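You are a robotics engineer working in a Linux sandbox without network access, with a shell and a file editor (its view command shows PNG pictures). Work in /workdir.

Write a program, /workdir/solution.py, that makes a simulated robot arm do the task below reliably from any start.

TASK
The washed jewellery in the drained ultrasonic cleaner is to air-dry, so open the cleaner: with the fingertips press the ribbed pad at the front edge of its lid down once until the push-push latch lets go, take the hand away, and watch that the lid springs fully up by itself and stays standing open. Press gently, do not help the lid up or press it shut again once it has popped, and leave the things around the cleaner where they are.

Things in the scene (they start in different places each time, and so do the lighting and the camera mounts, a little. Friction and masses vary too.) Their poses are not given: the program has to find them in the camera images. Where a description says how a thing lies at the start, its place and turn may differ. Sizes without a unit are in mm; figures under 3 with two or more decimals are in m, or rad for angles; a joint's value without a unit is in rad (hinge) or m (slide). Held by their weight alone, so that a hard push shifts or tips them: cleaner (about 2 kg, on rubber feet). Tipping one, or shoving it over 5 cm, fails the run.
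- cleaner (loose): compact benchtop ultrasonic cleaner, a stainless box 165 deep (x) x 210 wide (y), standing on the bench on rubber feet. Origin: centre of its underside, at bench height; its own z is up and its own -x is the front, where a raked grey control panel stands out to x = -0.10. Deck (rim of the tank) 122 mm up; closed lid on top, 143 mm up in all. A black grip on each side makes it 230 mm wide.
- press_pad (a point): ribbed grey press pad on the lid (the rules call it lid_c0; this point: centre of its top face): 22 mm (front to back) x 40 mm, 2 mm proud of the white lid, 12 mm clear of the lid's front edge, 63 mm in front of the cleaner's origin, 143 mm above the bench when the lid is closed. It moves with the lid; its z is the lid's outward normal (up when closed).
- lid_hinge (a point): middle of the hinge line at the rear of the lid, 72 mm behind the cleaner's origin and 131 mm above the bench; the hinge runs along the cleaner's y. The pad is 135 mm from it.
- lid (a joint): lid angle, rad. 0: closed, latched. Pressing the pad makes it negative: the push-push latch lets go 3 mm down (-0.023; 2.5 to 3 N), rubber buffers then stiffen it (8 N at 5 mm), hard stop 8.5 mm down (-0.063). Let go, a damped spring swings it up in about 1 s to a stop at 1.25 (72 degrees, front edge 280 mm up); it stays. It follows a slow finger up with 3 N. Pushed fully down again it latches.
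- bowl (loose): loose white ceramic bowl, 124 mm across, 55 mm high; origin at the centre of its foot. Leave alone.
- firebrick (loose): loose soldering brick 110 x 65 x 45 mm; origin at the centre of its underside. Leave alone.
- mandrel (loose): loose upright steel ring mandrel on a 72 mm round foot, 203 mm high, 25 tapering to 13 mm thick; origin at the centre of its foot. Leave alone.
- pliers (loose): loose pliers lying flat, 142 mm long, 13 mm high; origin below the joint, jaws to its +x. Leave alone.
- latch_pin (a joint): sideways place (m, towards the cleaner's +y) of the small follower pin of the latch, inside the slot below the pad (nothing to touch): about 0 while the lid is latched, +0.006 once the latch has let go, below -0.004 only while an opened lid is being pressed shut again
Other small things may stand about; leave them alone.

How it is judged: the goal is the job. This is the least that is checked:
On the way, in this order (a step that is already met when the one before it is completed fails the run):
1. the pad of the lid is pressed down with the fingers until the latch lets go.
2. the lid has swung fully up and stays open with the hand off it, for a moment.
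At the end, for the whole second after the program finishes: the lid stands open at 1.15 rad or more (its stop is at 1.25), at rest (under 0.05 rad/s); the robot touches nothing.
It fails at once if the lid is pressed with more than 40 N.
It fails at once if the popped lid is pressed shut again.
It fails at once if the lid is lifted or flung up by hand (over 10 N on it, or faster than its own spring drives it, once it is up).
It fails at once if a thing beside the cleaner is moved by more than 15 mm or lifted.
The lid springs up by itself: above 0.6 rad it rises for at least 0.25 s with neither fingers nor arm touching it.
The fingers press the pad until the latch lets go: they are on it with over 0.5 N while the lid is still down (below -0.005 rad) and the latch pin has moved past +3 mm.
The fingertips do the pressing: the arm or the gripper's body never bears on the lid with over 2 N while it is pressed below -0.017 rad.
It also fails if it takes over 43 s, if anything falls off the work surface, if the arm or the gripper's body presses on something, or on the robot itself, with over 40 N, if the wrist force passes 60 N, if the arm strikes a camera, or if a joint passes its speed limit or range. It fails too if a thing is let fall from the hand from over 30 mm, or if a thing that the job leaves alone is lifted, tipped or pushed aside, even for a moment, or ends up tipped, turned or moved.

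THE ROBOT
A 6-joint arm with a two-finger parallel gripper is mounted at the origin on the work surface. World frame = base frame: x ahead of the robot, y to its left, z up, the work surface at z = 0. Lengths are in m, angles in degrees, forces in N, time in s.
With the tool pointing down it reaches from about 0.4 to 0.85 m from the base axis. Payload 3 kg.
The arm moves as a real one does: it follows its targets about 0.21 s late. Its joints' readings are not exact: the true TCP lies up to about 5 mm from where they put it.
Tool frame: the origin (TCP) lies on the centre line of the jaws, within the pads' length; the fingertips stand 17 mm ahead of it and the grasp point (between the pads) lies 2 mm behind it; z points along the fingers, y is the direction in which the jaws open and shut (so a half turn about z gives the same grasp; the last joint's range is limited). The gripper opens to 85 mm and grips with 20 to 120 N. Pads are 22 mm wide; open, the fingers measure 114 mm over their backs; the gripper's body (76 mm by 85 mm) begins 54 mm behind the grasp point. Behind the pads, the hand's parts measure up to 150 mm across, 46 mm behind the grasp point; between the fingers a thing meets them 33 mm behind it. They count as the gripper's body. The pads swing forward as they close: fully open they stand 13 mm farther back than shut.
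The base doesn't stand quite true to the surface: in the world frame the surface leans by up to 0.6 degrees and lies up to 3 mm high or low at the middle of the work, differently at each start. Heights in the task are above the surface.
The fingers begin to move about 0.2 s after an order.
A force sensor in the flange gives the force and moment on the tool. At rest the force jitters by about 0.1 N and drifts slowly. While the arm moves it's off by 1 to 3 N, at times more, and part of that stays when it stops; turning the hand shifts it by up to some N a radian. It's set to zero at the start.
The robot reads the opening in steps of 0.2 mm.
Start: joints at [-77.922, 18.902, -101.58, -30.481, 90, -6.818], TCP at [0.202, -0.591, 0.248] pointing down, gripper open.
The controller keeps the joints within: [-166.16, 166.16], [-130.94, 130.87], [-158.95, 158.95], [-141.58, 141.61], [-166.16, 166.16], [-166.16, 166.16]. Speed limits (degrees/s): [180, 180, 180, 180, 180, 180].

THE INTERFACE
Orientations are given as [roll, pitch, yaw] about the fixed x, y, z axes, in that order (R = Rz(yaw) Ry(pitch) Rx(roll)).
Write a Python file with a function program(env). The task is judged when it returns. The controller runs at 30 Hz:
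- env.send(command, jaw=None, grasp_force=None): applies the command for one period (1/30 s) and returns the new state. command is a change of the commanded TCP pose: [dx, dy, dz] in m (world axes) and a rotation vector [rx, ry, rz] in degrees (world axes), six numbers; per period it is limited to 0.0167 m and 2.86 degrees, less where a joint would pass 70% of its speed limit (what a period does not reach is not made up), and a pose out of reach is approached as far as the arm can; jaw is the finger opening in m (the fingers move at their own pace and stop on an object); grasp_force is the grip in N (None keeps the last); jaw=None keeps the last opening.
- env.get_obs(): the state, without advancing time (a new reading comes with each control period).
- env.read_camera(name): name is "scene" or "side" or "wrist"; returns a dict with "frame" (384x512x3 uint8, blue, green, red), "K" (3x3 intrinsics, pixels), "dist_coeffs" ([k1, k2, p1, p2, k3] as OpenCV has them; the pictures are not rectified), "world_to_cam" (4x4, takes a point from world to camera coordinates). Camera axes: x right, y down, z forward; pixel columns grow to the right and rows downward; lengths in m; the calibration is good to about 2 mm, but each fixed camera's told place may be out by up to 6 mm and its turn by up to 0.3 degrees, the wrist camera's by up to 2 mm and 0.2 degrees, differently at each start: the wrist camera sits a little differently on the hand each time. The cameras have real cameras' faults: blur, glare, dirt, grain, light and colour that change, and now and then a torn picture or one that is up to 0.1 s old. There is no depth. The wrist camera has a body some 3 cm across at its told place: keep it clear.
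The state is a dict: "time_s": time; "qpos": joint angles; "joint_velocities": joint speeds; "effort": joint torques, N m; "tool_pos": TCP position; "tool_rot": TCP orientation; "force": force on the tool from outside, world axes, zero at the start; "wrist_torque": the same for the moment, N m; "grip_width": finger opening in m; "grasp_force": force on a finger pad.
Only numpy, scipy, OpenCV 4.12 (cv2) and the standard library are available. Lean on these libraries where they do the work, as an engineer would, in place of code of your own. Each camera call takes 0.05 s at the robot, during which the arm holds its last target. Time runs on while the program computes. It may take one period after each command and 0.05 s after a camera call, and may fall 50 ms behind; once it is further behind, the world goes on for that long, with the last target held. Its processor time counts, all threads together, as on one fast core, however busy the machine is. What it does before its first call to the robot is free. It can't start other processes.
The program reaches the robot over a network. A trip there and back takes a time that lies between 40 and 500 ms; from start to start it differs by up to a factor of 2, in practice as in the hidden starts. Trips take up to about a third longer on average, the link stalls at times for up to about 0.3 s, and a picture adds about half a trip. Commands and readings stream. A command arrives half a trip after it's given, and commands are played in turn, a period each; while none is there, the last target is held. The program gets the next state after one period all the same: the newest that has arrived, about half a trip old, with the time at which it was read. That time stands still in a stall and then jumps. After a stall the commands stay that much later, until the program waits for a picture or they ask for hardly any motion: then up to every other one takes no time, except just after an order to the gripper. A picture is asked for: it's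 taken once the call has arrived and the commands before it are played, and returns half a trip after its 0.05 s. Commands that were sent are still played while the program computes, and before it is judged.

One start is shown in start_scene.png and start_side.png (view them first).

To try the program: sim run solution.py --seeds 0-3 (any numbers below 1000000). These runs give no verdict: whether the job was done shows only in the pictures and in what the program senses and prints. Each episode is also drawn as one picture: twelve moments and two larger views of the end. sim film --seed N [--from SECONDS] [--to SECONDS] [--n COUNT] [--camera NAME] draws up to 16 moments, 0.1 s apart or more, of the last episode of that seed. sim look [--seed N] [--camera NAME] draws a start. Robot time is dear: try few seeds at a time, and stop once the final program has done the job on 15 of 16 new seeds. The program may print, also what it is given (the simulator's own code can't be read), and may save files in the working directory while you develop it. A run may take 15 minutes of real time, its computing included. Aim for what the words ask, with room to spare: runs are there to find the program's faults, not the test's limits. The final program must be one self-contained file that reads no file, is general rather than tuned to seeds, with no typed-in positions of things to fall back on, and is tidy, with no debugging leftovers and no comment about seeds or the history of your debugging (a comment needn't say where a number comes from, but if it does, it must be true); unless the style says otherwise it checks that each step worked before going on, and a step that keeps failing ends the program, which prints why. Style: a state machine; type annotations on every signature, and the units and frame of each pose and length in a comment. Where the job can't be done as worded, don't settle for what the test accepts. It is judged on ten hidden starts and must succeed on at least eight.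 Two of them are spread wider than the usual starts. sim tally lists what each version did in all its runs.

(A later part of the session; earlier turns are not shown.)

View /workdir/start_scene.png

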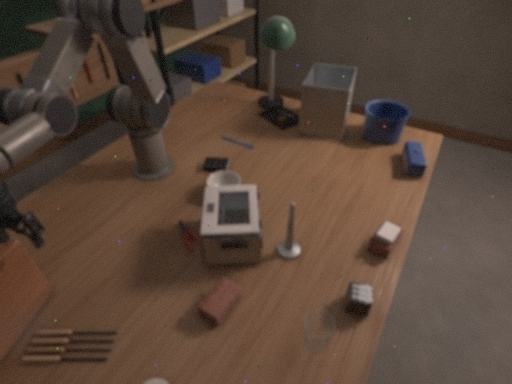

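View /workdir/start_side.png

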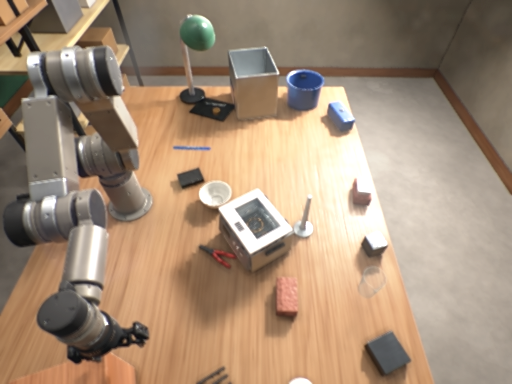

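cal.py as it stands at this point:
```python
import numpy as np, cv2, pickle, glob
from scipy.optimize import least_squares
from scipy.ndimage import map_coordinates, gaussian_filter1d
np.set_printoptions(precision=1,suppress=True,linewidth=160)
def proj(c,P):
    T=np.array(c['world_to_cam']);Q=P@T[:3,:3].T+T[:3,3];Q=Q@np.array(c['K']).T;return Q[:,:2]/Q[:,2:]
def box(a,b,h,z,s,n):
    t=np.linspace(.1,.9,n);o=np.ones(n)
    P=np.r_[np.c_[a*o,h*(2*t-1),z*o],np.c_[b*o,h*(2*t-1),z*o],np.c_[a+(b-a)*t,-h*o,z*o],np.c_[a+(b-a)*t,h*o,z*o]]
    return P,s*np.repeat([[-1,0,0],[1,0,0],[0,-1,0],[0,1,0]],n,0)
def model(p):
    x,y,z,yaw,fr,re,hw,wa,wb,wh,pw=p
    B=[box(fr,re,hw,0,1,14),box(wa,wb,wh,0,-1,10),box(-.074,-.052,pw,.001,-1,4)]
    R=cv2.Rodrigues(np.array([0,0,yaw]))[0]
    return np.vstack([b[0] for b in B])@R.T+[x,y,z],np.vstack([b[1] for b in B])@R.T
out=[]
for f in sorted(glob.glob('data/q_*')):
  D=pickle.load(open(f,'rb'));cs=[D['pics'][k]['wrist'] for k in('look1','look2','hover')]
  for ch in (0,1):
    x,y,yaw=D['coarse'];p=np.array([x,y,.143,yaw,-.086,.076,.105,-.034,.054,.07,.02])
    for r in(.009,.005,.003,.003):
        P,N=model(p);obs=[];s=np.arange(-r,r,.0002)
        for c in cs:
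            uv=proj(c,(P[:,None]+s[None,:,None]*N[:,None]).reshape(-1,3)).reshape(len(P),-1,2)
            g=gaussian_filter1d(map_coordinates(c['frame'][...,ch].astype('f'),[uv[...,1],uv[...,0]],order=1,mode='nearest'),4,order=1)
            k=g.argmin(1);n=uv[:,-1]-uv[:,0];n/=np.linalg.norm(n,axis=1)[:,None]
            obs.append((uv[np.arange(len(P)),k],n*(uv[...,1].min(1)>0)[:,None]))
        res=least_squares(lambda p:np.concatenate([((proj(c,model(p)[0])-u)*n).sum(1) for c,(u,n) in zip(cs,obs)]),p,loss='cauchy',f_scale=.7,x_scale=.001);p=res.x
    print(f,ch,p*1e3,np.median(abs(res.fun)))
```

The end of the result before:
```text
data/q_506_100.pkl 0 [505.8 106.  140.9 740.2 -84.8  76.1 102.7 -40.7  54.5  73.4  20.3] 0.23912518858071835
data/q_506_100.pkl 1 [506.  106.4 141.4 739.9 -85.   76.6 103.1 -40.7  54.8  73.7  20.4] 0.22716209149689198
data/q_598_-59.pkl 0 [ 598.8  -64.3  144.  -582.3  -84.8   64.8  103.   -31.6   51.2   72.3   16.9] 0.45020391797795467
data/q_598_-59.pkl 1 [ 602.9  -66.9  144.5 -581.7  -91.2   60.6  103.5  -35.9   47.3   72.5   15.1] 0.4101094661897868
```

```bash
cd /workdir; sed -i 's/-.086,.076,.105,-.034,.054,.07,.02/-.085,.076,.103,-.041,.0545,.0735,.02/; s/for r in(.009,.005,.003,.003)/for r in(.012,.006,.003,.002,.002)/' cal.py; cat >> cal.py <<'E'
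    if ch==0:
      g=np.arange(-250,250)*.0005;X,Y=np.meshgrid(g,g);Q=np.stack([X,Y,0*X],-1).reshape(-1,3)@cv2.Rodrigues(np.array([0,0,p[3]]))[0].T+p[:3]
      out.append(np.hstack([cv2.remap(c['frame'],proj(c,Q).reshape(500,500,2).astype('f'),None,cv2.INTER_CUBIC) for c in cs]))
cv2.imwrite('m.png',np.vstack(out))
E
python3 cal.py
```

View /workdir/m.png

```text
data/q_506_100.pkl 0 [505.8 106.  140.8 740.  -84.8  76.  102.7 -40.6  54.5  73.4  20.3] 0.21392448177164683
data/q_506_100.pkl 1 [506.  106.4 141.3 740.  -84.9  76.6 103.2 -40.6  54.9  73.8  20.4] 0.20299532801160483
data/q_598_-59.pkl 0 [ 606.6  -69.2  142.9 -583.5  -86.8   76.6  104.   -41.    51.2   72.3   17.9] 0.2228155541129398
data/q_598_-59.pkl 1 [ 607.1  -69.8  144.7 -582.3  -86.8   76.6  103.6  -41.    50.8   72.6   16.5] 0.2643835468178126
```

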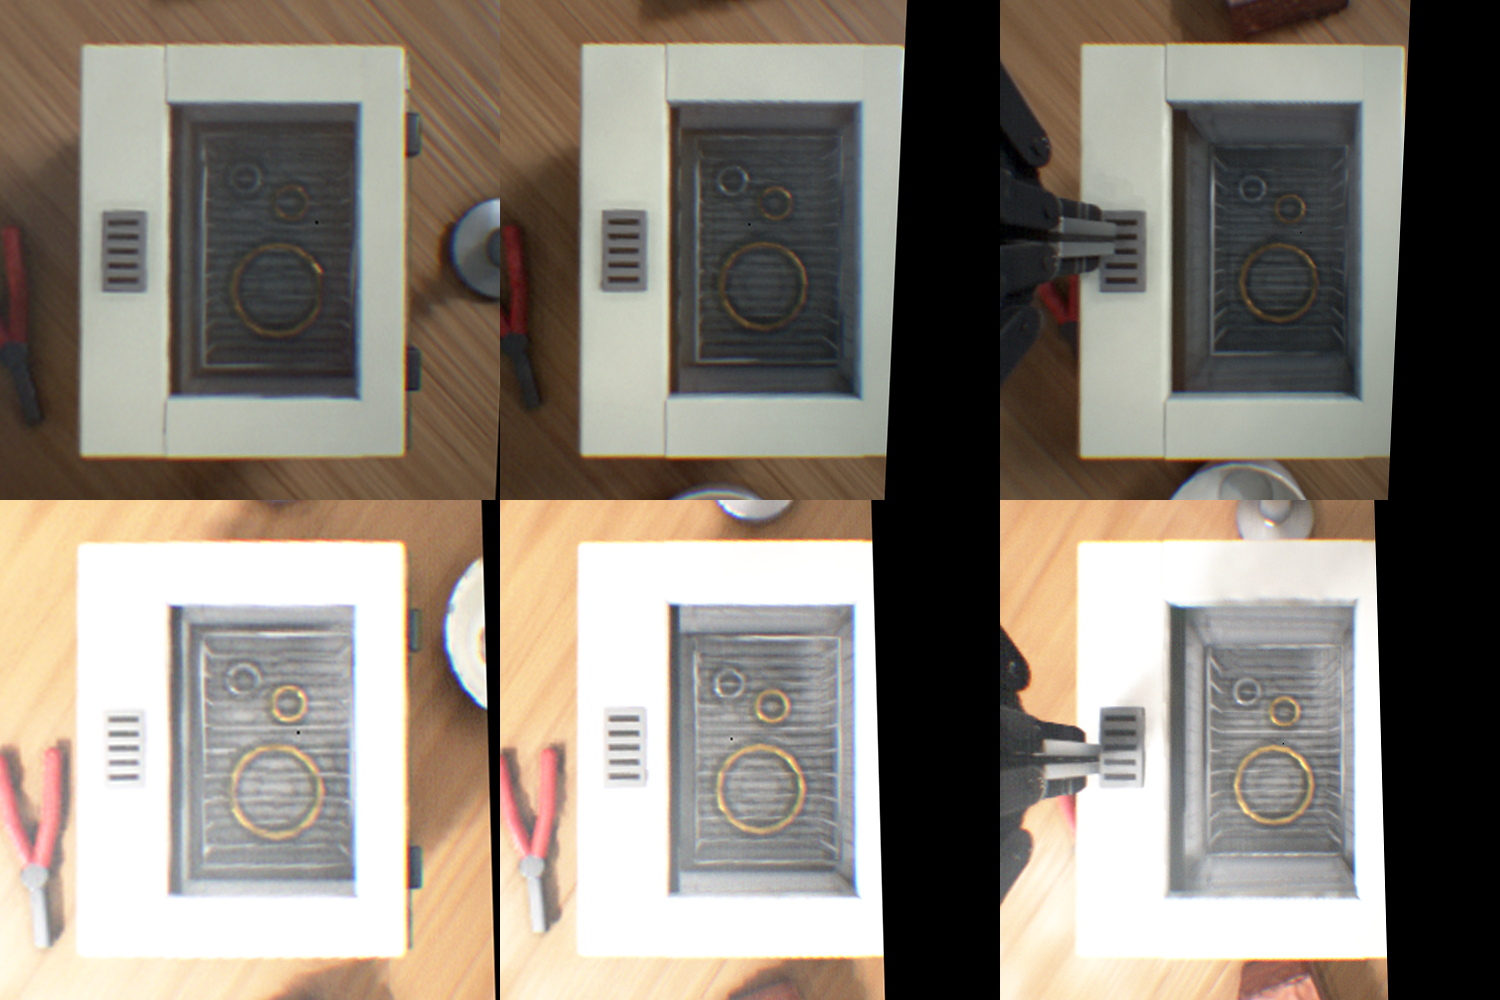

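```bash
cd /workdir; cat > solution.py <<'E'
"""Open the ultrasonic cleaner: press its lid pad once, withdraw, watch the lid rise.

Lengths are in m, angles in rad, forces in N and times in s unless noted.
Frames:
  world    robot base; x ahead, y left, z up from the bench.
  cleaner  origin under its centre at bench height; x to the rear, z up.
  tool     origin at the TCP; z along the fingers, the wrist camera towards +x.
"""
from collections import deque
from enum import Enum, auto
from typing import Any, Callable, NamedTuple

import cv2
import numpy as np
from scipy.ndimage import gaussian_filter1d, map_coordinates
from scipy.optimize import least_squares
from scipy.spatial.transform import Rotation

Array = np.ndarray
Picture = dict[str, Any]  # as returned by env.read_camera


class Rect(NamedTuple):
    """A rectangle on top of the closed lid (m, cleaner frame)."""
    front: float
    rear: float
    half_width: float


# The cleaner (m, cleaner frame, lid closed).
LID = Rect(-0.0855, 0.0765, 0.103)
WINDOW = Rect(-0.041, 0.054, 0.0735)
PAD = Rect(-0.074, -0.052, 0.020)
LID_TOP = 0.141
PAD_CENTRE = np.array([-0.063, 0.0, 0.143])
HINGE = np.array([0.072, 0.0, 0.131])
OPEN_ANGLE = 1.17          # rad: a lid seen above this is fully up
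STILL_ANGLE = 0.03         # rad: most that two looks at a standing lid may differ

# The robot.
RATE = 30.0                # Hz
UP = np.array([0.0, 0.0, 1.0])
FINGERTIP = 0.017          # m along tool z
GRIP_FORCE = 40.0          # N, holds the fingers shut
TRAVEL_SPEED = 0.25        # m/s, mean over a move
TURN_SPEED = 0.7           # rad/s, mean over a move
ARRIVED = 0.002            # m, world: distance from the goal that counts as there

# TCP places (m, cleaner frame).
LOOK = PAD_CENTRE + [0.0, 0.0, 0.200]    # sees the lid, outside its swing
HOVER = PAD_CENTRE + [0.0, 0.0, FINGERTIP + 0.015]
AWAY = PAD_CENTRE + [-0.065, 0.0, 0.120]

# The press.
BUFFER_STIFFNESS = 2600.0  # N/m at the pad
AIM_FORCE = 8.0            # N: the commanded depth never asks for more
RELEASE_FORCE = 5.5        # N: only the buffers, past the latch, push back this hard
TOUCH_FORCE = 1.5          # N
PRESS_SPEED = 0.005        # m/s, world -z
PRESS_REACH = 0.028        # m below HOVER at most
PRESS_TIME = 10.0          # s at most
WITHDRAW_TIME = 0.5        # s, quick enough to leave the lid behind

# The search.
BENCH_CENTRE = np.array([0.6, 0.0])  # m, world xy: middle of the searched square
BENCH_SPAN = 0.56          # m, world: half its side
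CLOSE_SPAN = 0.20          # m, world: half the side of the wrist camera's search
CELL = 0.004               # m per pixel of the top views
TEMPLATE_RADIUS = 35       # pixels
MIN_MATCH = 0.5            # correlation
MAX_TRIES = 3              # per step


class Pose(NamedTuple):
    """The cleaner's pose in the world."""
    origin: Array  # m, world
    yaw: float     # rad about world z

    def turn(self, vectors: Array) -> Array:
        """Directions in the cleaner frame to world axes."""
        return Rotation.from_euler("z", self.yaw).apply(vectors)

    def place(self, points: Array) -> Array:
        """Points in the cleaner frame to the world frame (m)."""
        return self.turn(points) + self.origin


class StepFailed(Exception):
    """A step's check did not pass."""


# ---------------------------------------------------------------- vision

def sample(picture: Picture, points: Array) -> Array:
    """Whiteness (the darkest colour channel) at points (..., 3; m, world)."""
    to_cam = np.asarray(picture["world_to_cam"], float)
    pixels = cv2.projectPoints(
        points.reshape(-1, 3), cv2.Rodrigues(to_cam[:3, :3])[0], to_cam[:3, 3],
        np.asarray(picture["K"], float), np.asarray(picture["dist_coeffs"], float))[0]
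    whiteness = picture["frame"].min(axis=2).astype(np.float32)
    values = map_coordinates(whiteness, pixels[:, 0, ::-1].T, order=1, mode="nearest")
    return values.reshape(points.shape[:-1])


def grid(radius: int) -> Array:
    """A level square of points, CELL apart, about the origin (m)."""
    steps = np.arange(-radius, radius + 1) * CELL
    x, y = np.meshgrid(steps, steps)
    return np.stack([x, y, np.zeros_like(x)], axis=-1)


def lid_template(yaw: float) -> tuple[Array, Array]:
    """Top view of the closed lid turned by yaw (rad, world z), and its mask."""
    local = grid(TEMPLATE_RADIUS) @ Rotation.from_euler("z", yaw).as_matrix()
    x, y = local[..., 0], local[..., 1]  # m, cleaner frame

    def fill(rect: Rect, margin: float = 0.0) -> Array:
        inside = np.minimum.reduce([x - rect.front, rect.rear - x, rect.half_width - abs(y)])
        return np.clip((inside + margin) / CELL + 0.5, 0, 1).astype(np.float32)

    return fill(LID) - fill(WINDOW) - 0.6 * fill(PAD), fill(LID, 2 * CELL).round()


def match_lid(pictures: list[Picture], centre: Array, span: float) -> Pose:
    """Find the closed lid, at any yaw, within span of centre (m, world xy)."""
    plane = grid(round(span / CELL)) + [centre[0], centre[1], LID_TOP]
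    views = [sample(picture, plane) for picture in pictures]
    candidates = []
    for yaw in np.radians(np.arange(-180, 180, 6)):
        template, mask = lid_template(yaw)
        scores = [cv2.matchTemplate(view, template, cv2.TM_CCOEFF_NORMED, mask=mask)
                  for view in views]
        scores = np.where(np.abs(scores) <= 1, scores, 0)  # flat patches divide by zero
        _, score, _, (column, row) = cv2.minMaxLoc(scores.mean(axis=0))
        candidates.append((score, row, column, yaw))
    score, row, column, yaw = max(candidates)
    if score < MIN_MATCH:
        raise StepFailed(f"no closed lid in view (best match {score:.2f})")
    return Pose(plane[row + TEMPLATE_RADIUS, column + TEMPLATE_RADIUS] - LID_TOP * UP, yaw)


def outline(rect: Rect, count: int) -> tuple[Array, Array]:
    """Points along each side of rect and their outward normals (m, cleaner frame)."""
    front, rear, half = rect
    corners = np.array([[front, half, LID_TOP], [front, -half, LID_TOP],
                        [rear, -half, LID_TOP], [rear, half, LID_TOP]])
    sides = np.roll(corners, -1, axis=0) - corners
    points = corners[:, None] + np.linspace(0.1, 0.9, count)[:, None] * sides[:, None]
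    return points.reshape(-1, 3), np.repeat(np.sign(np.cross(sides, UP)), count, axis=0)


def frame_edges() -> tuple[Array, Array]:
    """Edge points of the lid's white frame, normals out of the white (m, cleaner frame)."""
    outer, outer_normals = outline(LID, 14)
    inner, inner_normals = outline(WINDOW, 10)
    return np.vstack([outer, inner]), np.vstack([outer_normals, -inner_normals])


def fit_lid(picture: Picture, pose: Pose) -> Pose:
    """Refine pose (world), height included, on the edges of the closed lid."""
    points, normals = frame_edges()
    eye = np.linalg.inv(picture["world_to_cam"])[:3, 3]  # m, world

    def misfit(guess: Array, rays: Array) -> Array:
        """Seen less modelled edges (m); guess: origin (m, world), yaw, bloom of the white (m)."""
        trial = Pose(guess[:3], guess[3])
        seen = eye + rays * (guess[2] + LID_TOP - eye[2]) / rays[:, 2:]
        return np.sum((seen - trial.place(points)) * trial.turn(normals), axis=1) - guess[4]

    for reach in (0.010, 0.005, 0.003):  # m to either side of each edge
        offsets = np.arange(-reach, reach, 0.00025)[:, None]
        lines = pose.place(points)[:, None] + offsets * pose.turn(normals)[:, None]
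        slopes = gaussian_filter1d(sample(picture, lines), 3, order=1, mode="nearest")
        rays = lines[np.arange(len(lines)), slopes.argmin(axis=1)] - eye
        fit = least_squares(misfit, [*pose.origin, pose.yaw, 0.0], args=(rays,),
                            loss="cauchy", f_scale=0.001, x_scale=0.001, gtol=None)
        pose = Pose(fit.x[:3], fit.x[3])
    share = np.mean(np.abs(fit.fun) < 0.0012)
    if share < 0.65 or abs(pose.origin[2]) > 0.015:
        raise StepFailed(f"the lid's outline does not fit ({share:.0%} of its edges, "
                         f"bench at {pose.origin[2]:.3f} m)")
    return pose


def lid_angle(pictures: list[Picture], pose: Pose) -> float:
    """The lid angle (rad) at which its frame's edges best fit the pictures."""
    points, normals = frame_edges()
    moving = points[:, 0] < WINDOW.rear  # edges by the hinge say nothing of the angle
    points, normals = points[moving], normals[moving]
    angles = np.arange(0.0, 1.45, 0.01)
    swings = [Rotation.from_euler("y", angle) for angle in angles]
    # Edge points (m, world) and edge directions, for each angle.
    edges = np.array([pose.place(swing.apply(points - HINGE) + HINGE) for swing in swings])
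    along = np.array([pose.turn(swing.apply(np.cross(UP, normals))) for swing in swings])
    scores = np.zeros(len(angles))
    for picture in pictures:
        rays = edges - np.linalg.inv(picture["world_to_cam"])[:3, 3]
        pixel = np.linalg.norm(rays, axis=-1, keepdims=True) / picture["K"][0][0]  # m
        across = np.cross(rays, along)
        across *= 1.5 * pixel / np.linalg.norm(across, axis=-1, keepdims=True)
        one, other = sample(picture, np.stack([edges - across, edges + across]))
        contrast = np.abs(one - other) / (one + other + 20)
        scores += np.minimum(contrast, 0.2).mean(axis=1)
    return float(angles[gaussian_filter1d(scores, 1.5).argmax()])


# ---------------------------------------------------------------- motion

def wrap(angle: float) -> float:
    """The same angle within -pi..pi (rad)."""
    return (angle + np.pi) % (2 * np.pi) - np.pi


def ease(duration: float) -> Array:
    """Share of a smooth move done after each period of duration (s)."""
    return (1 - np.cos(np.linspace(0, np.pi, round(duration * RATE) + 1)[1:])) / 2


def polar(position: Array, yaw: float) -> Array:
    """A world tool pose as radius (m), azimuth (rad), height (m), yaw less azimuth (rad)."""
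    azimuth = np.arctan2(position[1], position[0])
    return np.array([np.hypot(*position[:2]), azimuth, position[2], wrap(yaw - azimuth)])


class Arm:
    """Moves the shut, downward pointing hand and keeps track of its commanded pose."""

    def __init__(self, env: Any) -> None:
        self.env = env
        self.obs = env.get_obs()
        self.target = self.position()  # m, world: commanded TCP
        self.rotation = Rotation.from_euler("xyz", self.obs["tool_rot"], degrees=True)

    def position(self) -> Array:
        """The newest TCP reading (m, world)."""
        return np.array(self.obs["tool_pos"], float)

    def step(self, target: Array, rotation: Rotation) -> None:
        """Command a TCP pose (m, world) for one period."""
        turn = (rotation * self.rotation.inv()).as_rotvec(degrees=True)
        self.obs = self.env.send(np.r_[target - self.target, turn],
                                 jaw=0.0, grasp_force=GRIP_FORCE)
        self.target, self.rotation = target, rotation

    def hold(self, duration: float) -> float:
        """Stand still for duration (s); returns the median upward force (N, world)."""
        forces = []
        for _ in range(round(duration * RATE)):
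            self.step(self.target, self.rotation)
            forces.append(self.obs["force"][2])
        return float(np.median(forces))

    def line(self, goal: Array, duration: float) -> None:
        """Move straight to goal (m, world) in duration (s)."""
        start = self.target
        for share in ease(duration):
            self.step(start + share * (goal - start), self.rotation)

    def travel(self, goal: Array, yaw: float | None = None) -> None:
        """Move round the base to goal (m, world) and, if given, yaw (rad, world z)."""
        present = self.rotation.as_euler("xyz")[2]
        start = polar(self.target, present)
        end = polar(goal, present if yaw is None else yaw)
        end[3] = np.clip(end[3], -2.6, 2.6)  # within the last joint's range
        change = end - start
        length = np.linalg.norm(change[:3] * [1, max(start[0], end[0]), 1])
        turn = abs(change[1] + change[3])
        for share in ease(max(length / TRAVEL_SPEED, turn / TURN_SPEED) + 0.4):
            radius, azimuth, height, twist = start + share * change
            self.step(np.array([radius * np.cos(azimuth), radius * np.sin(azimuth), height]),
                      Rotation.from_euler("xyz", [np.pi, 0, azimuth + twist]))

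    def settle(self) -> None:
        """Wait for the TCP to reach its target; if it does not, carry on from where it is."""
        for _ in range(25):
            self.hold(0.1)
            miss = np.linalg.norm(self.position() - self.target)  # m
            if miss < ARRIVED:
                self.hold(0.3)
                return
        self.target = self.position()
        self.rotation = Rotation.from_euler("xyz", self.obs["tool_rot"], degrees=True)
        raise StepFailed(f"the hand stopped {1000 * miss:.0f} mm from its goal")


# ---------------------------------------------------------------- the job

class State(Enum):
    FIND = auto()
    MEASURE = auto()
    APPROACH = auto()
    PRESS = auto()
    WITHDRAW = auto()
    WATCH = auto()
    DONE = auto()
    FAILED = auto()


class Job:
    """The state machine: each handler checks its step and returns the next state."""

    cleaner: Pose  # world; set by FIND, refined by MEASURE

    def __init__(self, env: Any) -> None:
        self.env = env
        self.arm = Arm(env)
        self.presses = 0

    def pictures(self, *names: str) -> list[Picture]:
        return [self.env.read_camera(name) for name in names]

    def find(self) -> State:
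        """Locate the cleaner roughly with the two fixed cameras."""
        self.cleaner = match_lid(self.pictures("scene", "side"), BENCH_CENTRE, BENCH_SPAN)
        return State.MEASURE

    def measure(self) -> State:
        """Look down on the lid; two wrist pictures must agree on its pose."""
        goal = self.cleaner.place(LOOK)  # m, world
        if self.arm.target[2] < goal[2] - 0.02:
            self.arm.travel(np.r_[self.arm.target[:2], goal[2]])
        self.arm.travel(goal, self.cleaner.yaw)
        self.arm.settle()
        pictures = self.pictures("wrist", "wrist")
        rough = match_lid(pictures, self.cleaner.origin[:2], CLOSE_SPAN)
        first, second = (fit_lid(picture, rough) for picture in pictures)
        gap = np.linalg.norm(first.place(PAD_CENTRE) - second.place(PAD_CENTRE))  # m
        if gap > 0.0025:
            raise StepFailed(f"two pictures put the pad {1000 * gap:.0f} mm apart")
        self.cleaner = Pose((first.origin + second.origin) / 2, (first.yaw + second.yaw) / 2)
        return State.APPROACH

    def approach(self) -> State:
        """Bring the shut fingertips to rest just above the pad."""
        if self.arm.obs["grip_width"] > 0.003:
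            self.arm.hold(0.5)
            raise StepFailed("the fingers are not shut")
        self.arm.travel(self.cleaner.place(HOVER), self.cleaner.yaw)
        self.arm.settle()
        return State.PRESS

    def press(self) -> State:
        """Push the pad down in one stroke until the buffers beyond the latch are felt.

        The command leads the newest reading only by the travel that would bring the
        buffers to AIM_FORCE, so late readings slow the press but do not harden it.
        """
        arm = self.arm
        self.presses += 1
        # The pad's path about the hinge per metre of descent (world axes): following it
        # keeps the fingertips from dragging on the pad.
        lever = PAD_CENTRE - HINGE
        path = self.cleaner.turn(np.array([lever[2] / lever[0], 0.0, -1.0]))
        zero = arm.hold(0.4)                          # N, world z
        start, top = arm.target, arm.position()[2]    # m, world
        recent = deque([(0.0, 0.0)] * 5, maxlen=5)    # descent (m) and force (N) as read
        ordered = 0.0                                 # m of descent
        for _ in range(round(PRESS_TIME * RATE)):
            descent, force = np.median(recent, axis=0)
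            if force >= RELEASE_FORCE or descent > PRESS_REACH - 0.001:
                break
            allowed = min(descent + (AIM_FORCE - force) / BUFFER_STIFFNESS, PRESS_REACH)
            ordered = np.clip(allowed, ordered, ordered + PRESS_SPEED / RATE)
            arm.step(start + ordered * path, arm.rotation)
            recent.append((top - arm.position()[2], arm.obs["force"][2] - zero))
        if force < RELEASE_FORCE:
            print(f"The buffers were not felt ({force:.1f} N after {1000 * descent:.0f} mm).")
        arm.hold(0.2)
        return State.WITHDRAW

    def withdraw(self) -> State:
        """Take the hand up and to the front, out of the lid's swing."""
        goal = self.cleaner.place(AWAY)  # m, world
        self.arm.line(goal, WITHDRAW_TIME)
        self.arm.settle()
        return State.WATCH

    def watch(self) -> State:
        """Check from above, in two looks, that the lid stands fully open."""
        self.arm.travel(self.cleaner.place(LOOK))
        self.arm.settle()
        first = lid_angle(self.pictures("wrist", "side", "scene"), self.cleaner)
        self.arm.hold(0.5)
        second = lid_angle(self.pictures("wrist", "side", "scene"), self.cleaner)
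        if min(first, second) >= OPEN_ANGLE and abs(second - first) <= STILL_ANGLE:
            print(f"The lid stands open: seen at {first:.2f}, then {second:.2f} rad.")
            return State.DONE
        if max(first, second) > 0.1:
            raise StepFailed(f"the lid is at {first:.2f}, then {second:.2f} rad")
        if self.presses < 2:
            print("The lid is still latched; measuring and pressing again.")
            return State.MEASURE
        print("Stopped: the lid is still latched after two presses.")
        return State.FAILED

    def run(self) -> None:
        handlers: dict[State, Callable[[], State]] = {
            State.FIND: self.find, State.MEASURE: self.measure,
            State.APPROACH: self.approach, State.PRESS: self.press,
            State.WITHDRAW: self.withdraw, State.WATCH: self.watch}
        state, failures = State.FIND, 0
        while state in handlers:
            try:
                state, failures = handlers[state](), 0
            except StepFailed as reason:
                failures += 1
                print(f"{state.name} failed: {reason}.")
                if failures == MAX_TRIES:
                    print(f"Stopped: {state.name} failed {failures} times.")
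                    state = State.FAILED


def program(env: Any) -> None:
    Job(env).run()
E
cat > hook.py <<'E'

import pickle
class Rec:
    def __init__(s,e): s.e=e;s.log=[];s.pics=[];s.tag=''
    def get_obs(s): return s.e.get_obs()
    def send(s,c,**k):
        o=s.e.send(c,**k);s.log.append((s.tag,c,o));return o
    def read_camera(s,n):
        c=s.e.read_camera(n);s.pics.append((s.tag,n,c));return c
def program(env):
    np.set_printoptions(precision=1,suppress=True)
    r=Rec(env);j=Job(r);T=[]
    def w(n,f):
        def g():
            r.tag=n;T.append((n,round(env.get_obs()['time_s'],1)))
            return f()
        return g
    for n in 'find measure approach press withdraw watch'.split(): setattr(j,n,w(n,getattr(j,n)))
    j.run();c=j.cleaner
    pickle.dump(dict(log=r.log,pics=r.pics,pose=tuple(c)),open(f'data/r_{c.origin[0]*1e2:.0f}_{c.origin[1]*1e2:.0f}_{np.degrees(c.yaw):.0f}.pkl','wb'))
    print(T,c.origin*1e3,round(np.degrees(c.yaw),1))
    P=[l[2] for l in r.log if l[0]=='press'];F=np.array([o['force'] for o in P]);f0=np.median(F[:12],0);F-=f0
    z=np.array([o['tool_pos'][2] for o in P]);k=np.where(F[:,2]<1.2)[0][-1]
    W=[l[2] for l in r.log if l[0]=='withdraw'];FW=np.array([o['force'] for o in W])-f0;zw=np.array([o['tool_pos'][2] for o in W])
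    print('contact above pad %.1f depth %.1f'%((z[k]-c.origin[2]-.143)*1e3,(z[k]-zw.min())*1e3),'peak',Rotation.from_euler('z',-c.yaw).apply(FW[FW[:,2].argmax()]),'drift %.1f'%np.median(F[k-12:k-2,2]),'max fz after lift %.1f'%FW[zw>z[k]+.008,2].max())
E
cat solution.py hook.py > dev.py; sim run dev.py --seeds 2-5
```

```text
seed 2: ran (20.62 s, 1.02 s of it while the program computed)
  peaks (forces smoothed over 0.04 s; joint_speed as a share of its limit): {'wrist_N': 8.05, 'joint_speed': 0.31}
  printed:
    The lid stands open: seen at 1.26, then 1.26 rad.
    [('find', 0.0), ('measure', 1.3), ('approach', 6.7), ('press', 8.7), ('withdraw', 13.2), ('watch', 14.8)] [ 594.5 -134.7   -1.9] -10.1
    contact above pad 21.6 depth 5.8 peak [-3.3 -0.8  8.1] drift 0.3 max fz after lift 1.0
seed 3: ran (19.68 s, 1.31 s of it while the program computed)
  peaks (forces smoothed over 0.04 s; joint_speed as a share of its limit): {'wrist_N': 8.49, 'joint_speed': 0.48}
  printed:
    The lid stands open: seen at 1.25, then 1.25 rad.
    [('find', 0.0), ('measure', 1.4), ('approach', 6.8), ('press', 8.8), ('withdraw', 13.5), ('watch', 15.0)] [502.6 -46.4  -2. ] -9.9
    contact above pad 19.8 depth 5.6 peak [-2.   2.5  7.7] drift -0.1 max fz after lift 1.2
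seed 4: ran (25.27 s, 1.69 s of it while the program computed)
  peaks (forces smoothed over 0.04 s; joint_speed as a share of its limit): {'wrist_N': 9.33, 'joint_speed': 0.28}
  printed:
    The lid is still latched; measuring and pressing again.
    MEASURE failed: no closed lid in view (best match 0.33).
    MEASURE failed: no closed lid in view (best match 0.33).
    MEASURE failed: no closed lid in view (best match 0.33).
    Stopped: MEASURE failed 3 times.
    [('find', 0.0), ('measure', 1.3), ('approach', 7.5), ('press', 9.6), ('withdraw', 13.7), ('watch', 15.2), ('measure', 19.1), ('measure', 20.7), ('measure', 22.3)] [606.2   3.1   0.7] -27.2
    contact above pad 22.6 depth 5.6 peak [-4.3  0.   8.4] drift -0.5 max fz after lift 1.3
seed 5: ran (21.58 s, 1.16 s of it while the program computed)
  peaks (forces smoothed over 0.04 s; joint_speed as a share of its limit): {'wrist_N': 8.77, 'joint_speed': 0.43}
  printed:
    The lid stands open: seen at 1.24, then 1.24 rad.
    [('find', 0.0), ('measure', 1.6), ('approach', 8.4), ('press', 10.3), ('withdraw', 14.8), ('watch', 16.2)] [497.9 173.   -0.2] 10.2
    contact above pad 21.5 depth 5.4 peak [-3.4  0.9  9. ] drift 0.2 max fz after lift 0.6
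seed 2 drawn, picture: /workdir/pics/film_10_2.png
seed 3 drawn, picture: /workdir/pics/film_10_3.png
seed 4 drawn, picture: /workdir/pics/film_10_4.png
seed 5 drawn, picture: /workdir/pics/film_10_5.png
4 run
```

```bash
cd /workdir; cat > ang.py <<'E'
import numpy as np, cv2, pickle, glob, sys
src=open('solution.py').read().replace('    return float(angles[','    return angles,gaussian_filter1d(scores, 1.5)\n    return float(angles[')
exec(src)
rows=[]
for f in sys.argv[1:] or sorted(glob.glob('data/r_*')):
    D=pickle.load(open(f,'rb'));pose=Pose(*D['pose']);ps=[p[2] for p in D['pics'] if p[0]=='watch'][:3]
    pl=np.full((384,512,3),255,np.uint8);ims=[]
    a,S=lid_angle(ps,pose);b=a[S.argmax()]
    for p,col in zip(ps,[(0,0,255),(0,160,0),(255,0,0)]):
        a,s=lid_angle([p],pose);cv2.polylines(pl,[np.c_[a*340,380-s*1800].astype('i')],False,col)
        im=p['frame'].copy();T=p['world_to_cam'];T=np.array(T)
        P=pose.place(Rotation.from_euler('y',1.25).apply(frame_edges()[0]-HINGE)+HINGE)
        for u in cv2.projectPoints(P,cv2.Rodrigues(T[:3,:3])[0],T[:3,3],np.array(p['K']),np.array(p['dist_coeffs']))[0][:,0].round().astype(int): cv2.circle(im,tuple(map(int,u)),0,(0,0,255))
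        ims.append(im)
    print(f,round(b,2),S.max().round(3),S[abs(a-b)>.15].max().round(3))
    rows.append(np.hstack(ims+[pl]))
cv2.imwrite('m.png',np.vstack(rows[:4]))
E
python3 ang.py
```

View /workdir/m.png

```text
data/r_50_-5_-10.pkl 1.25 0.352 0.264
data/r_50_17_10.pkl 1.24 0.402 0.333
data/r_59_-13_-10.pkl 1.26 0.277 0.26
data/r_61_0_-27.pkl 0.0 0.275 0.266
```

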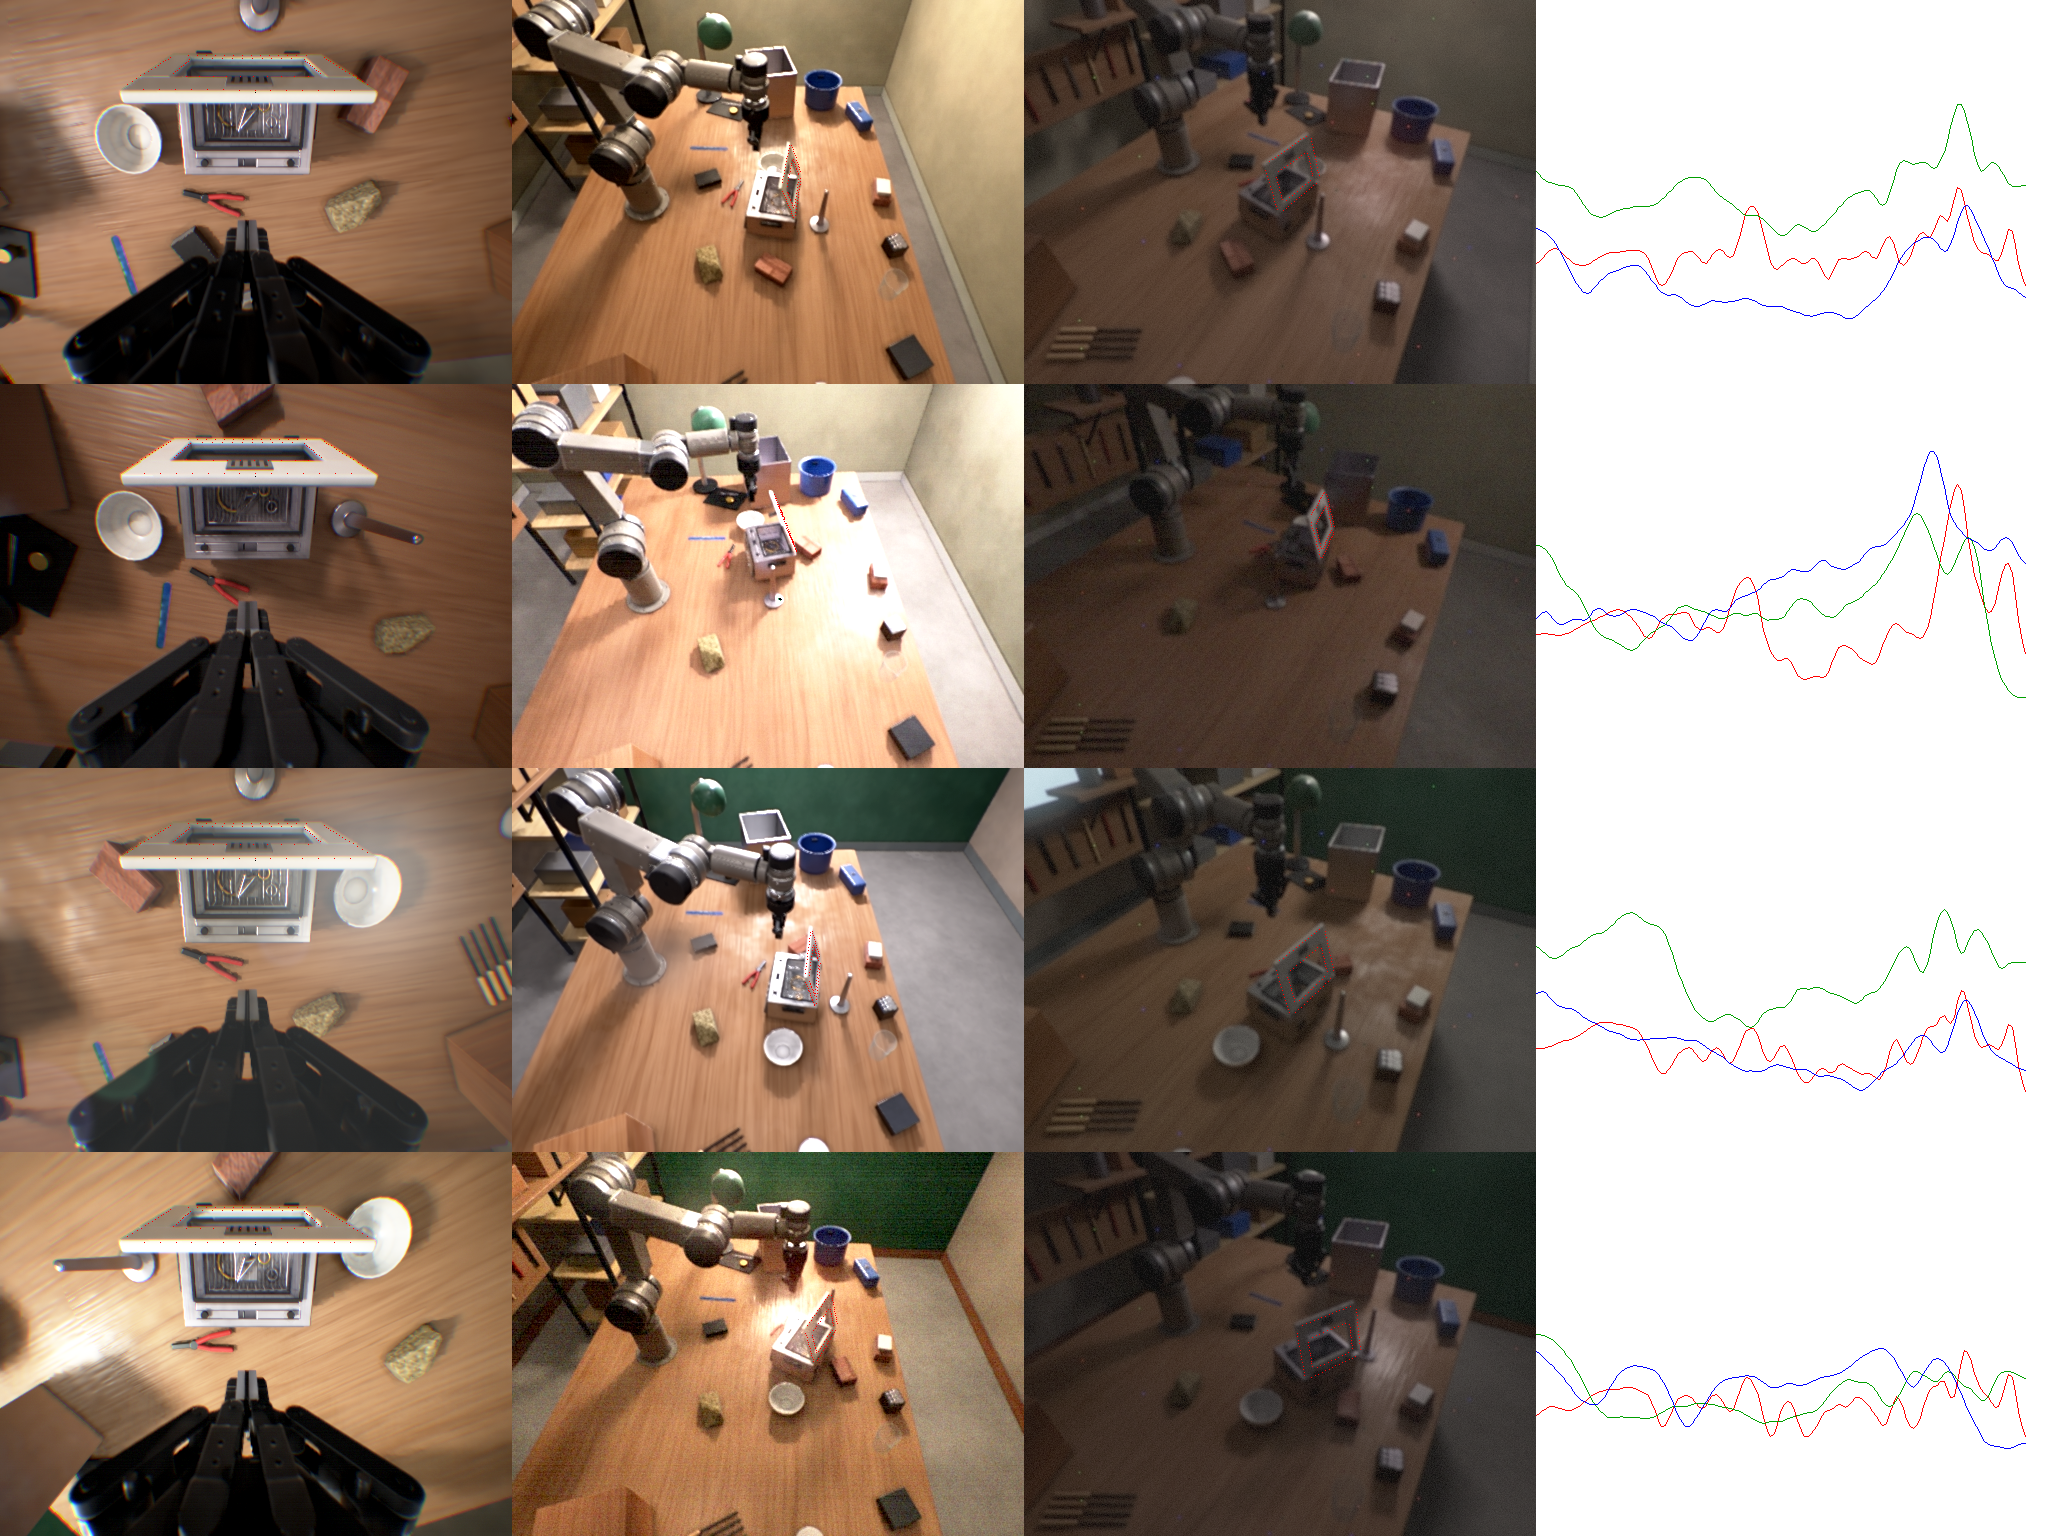

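```bash
cd /workdir; python3 - <<'E'
s=open('solution.py').read()
a=s.index('def lid_angle');b=s.index('# ---------------------------------------------------------------- motion')
s=s[:a]+'''def lid_angle(picture: Picture, pose: Pose) -> float:
    """The lid angle (rad) at which its white silhouette best fits a picture from above."""
    eye = np.linalg.inv(picture["world_to_cam"])[:3, 3]  # m, world
    angles = np.arange(0.0, 1.45, 0.01)
    swings = Rotation.from_euler("y", angles[:, None])

    def contrast(start: Array, end: Array) -> Array:
        """Per angle, how much whiter (-1..1) the left of an edge (m, cleaner frame) is."""
        points = np.linspace(start, end, 40) - HINGE
        edge = np.array([pose.place(swing.apply(points) + HINGE) for swing in swings])
        left = np.cross(edge[:, -1:] - edge[:, :1], edge - eye)
        pixel = np.linalg.norm(edge - eye, axis=-1, keepdims=True) / picture["K"][0][0]  # m
        left *= 2 * pixel / np.linalg.norm(left, axis=-1, keepdims=True)
        inside, outside = sample(picture, np.stack([edge + left, edge - left]))
        return np.tanh(8 * (inside - outside) / (inside + outside + 20)).mean(axis=1)

    front_left, front_right, rear_right, rear_left = corners(LID)
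    # Once the rim of the lid faces the camera, its lower edge bounds the silhouette.
    rim = LID_THICKNESS * UP
    to_eye = eye - pose.place(swings.apply(front_left - HINGE) + HINGE)
    rim_seen = np.sum(to_eye * pose.turn(swings.apply([-1.0, 0.0, 0.0])), axis=1) > 0
    front = np.where(rim_seen, contrast(front_left - rim, front_right - rim),
                     contrast(front_left, front_right))
    sides = (contrast(front_right, rear_right) + contrast(rear_left, front_left)) / 2
    scores = 0.75 * front + 0.25 * sides
    if scores.max() < MIN_MATCH:
        raise StepFailed(f"the lid cannot be made out (best match {scores.max():.2f})")
    return float(angles[scores.argmax()])


'''+s[b:]
a=s.index('def outline');b=s.index('def frame_edges')
s=s[:a]+'''def corners(rect: Rect) -> Array:
    """Corners of rect, anticlockwise from the front left (m, cleaner frame)."""
    front, rear, half = rect
    return np.array([[front, half, LID_TOP], [front, -half, LID_TOP],
                     [rear, -half, LID_TOP], [rear, half, LID_TOP]])


def outline(rect: Rect, count: int) -> tuple[Array, Array]:
    """Points along each side of rect and their outward normals (m, cleaner frame)."""
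    starts = corners(rect)
    sides = np.roll(starts, -1, axis=0) - starts
    points = starts[:, None] + np.linspace(0.1, 0.9, count)[:, None] * sides[:, None]
    return points.reshape(-1, 3), np.repeat(np.sign(np.cross(sides, UP)), count, axis=0)


'''+s[b:]
s=s.replace('LID_TOP = 0.141\n','LID_TOP = 0.141\nLID_THICKNESS = 0.010\n')
s=s.replace('lid_angle(self.pictures("wrist", "side", "scene"), ','lid_angle(self.env.read_camera("wrist"), ')
s=s.replace("# correlation","# least score of a sighting; 1 is a perfect one")
open('solution.py','w').write(s)
E
cat > ang.py <<'E'
import numpy as np, cv2, pickle, glob, sys
src=open('solution.py').read().replace('    if scores.max() < MIN','    return angles,scores\n    if scores.max() < MIN')
src=src.replace('    if score < MIN_MATCH:','    print("match %.2f/%.2f"%(score,max(c[0] for c in candidates if abs(wrap(c[3]-yaw))>.6)),end=" ")\n    if score < MIN_MATCH:').replace('    if share < 0.65','    print("share %.2f"%share,end=" ")\n    if share < 0.65')
exec(src)
for f in sys.argv[1:] or sorted(glob.glob('data/r_*')):
    D=pickle.load(open(f,'rb'));pose=Pose(*D['pose']);print(f[5:].ljust(18),end=' ')
    g=lambda t:[p[2] for p in D['pics'] if p[0]==t and (p[1]=='wrist' or t=='find')]
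    c=match_lid(g('find')[-2:],BENCH_CENTRE,BENCH_SPAN);fit_lid(g('measure')[0],match_lid(g('measure')[:2],c.origin[:2],CLOSE_SPAN))
    print('coarse err %.0f'%(1e3*np.linalg.norm(c.origin-pose.origin)),end='')
    for p in g('measure')[:1]+g('watch')[:1]:
        a,S=lid_angle(p,pose);b=a[S.argmax()];print(' | %.2f %.2f/%.2f'%(b,S.max(),S[abs(a-b)>.15].max()),end='')
    print()
E
python3 ang.py
```

```text
r_50_-5_-10.pkl    match 0.85/0.66 match 0.90/0.67 share 0.99 coarse err 3 | 0.00 0.99/0.61 | 1.26 0.83/0.50
r_50_17_10.pkl     match 0.83/0.63 match 0.92/0.69 share 1.00 coarse err 6 | 0.00 1.00/0.76 | 1.26 0.97/0.41
r_59_-13_-10.pkl   match 0.85/0.64 match 0.87/0.57 share 1.00 coarse err 7 | 0.00 0.96/0.66 | 1.26 0.85/0.48
r_61_0_-27.pkl     match 0.82/0.64 match 0.90/0.64 share 0.99 coarse err 11 | 0.00 0.99/0.64 | 1.26 0.72/0.50
```

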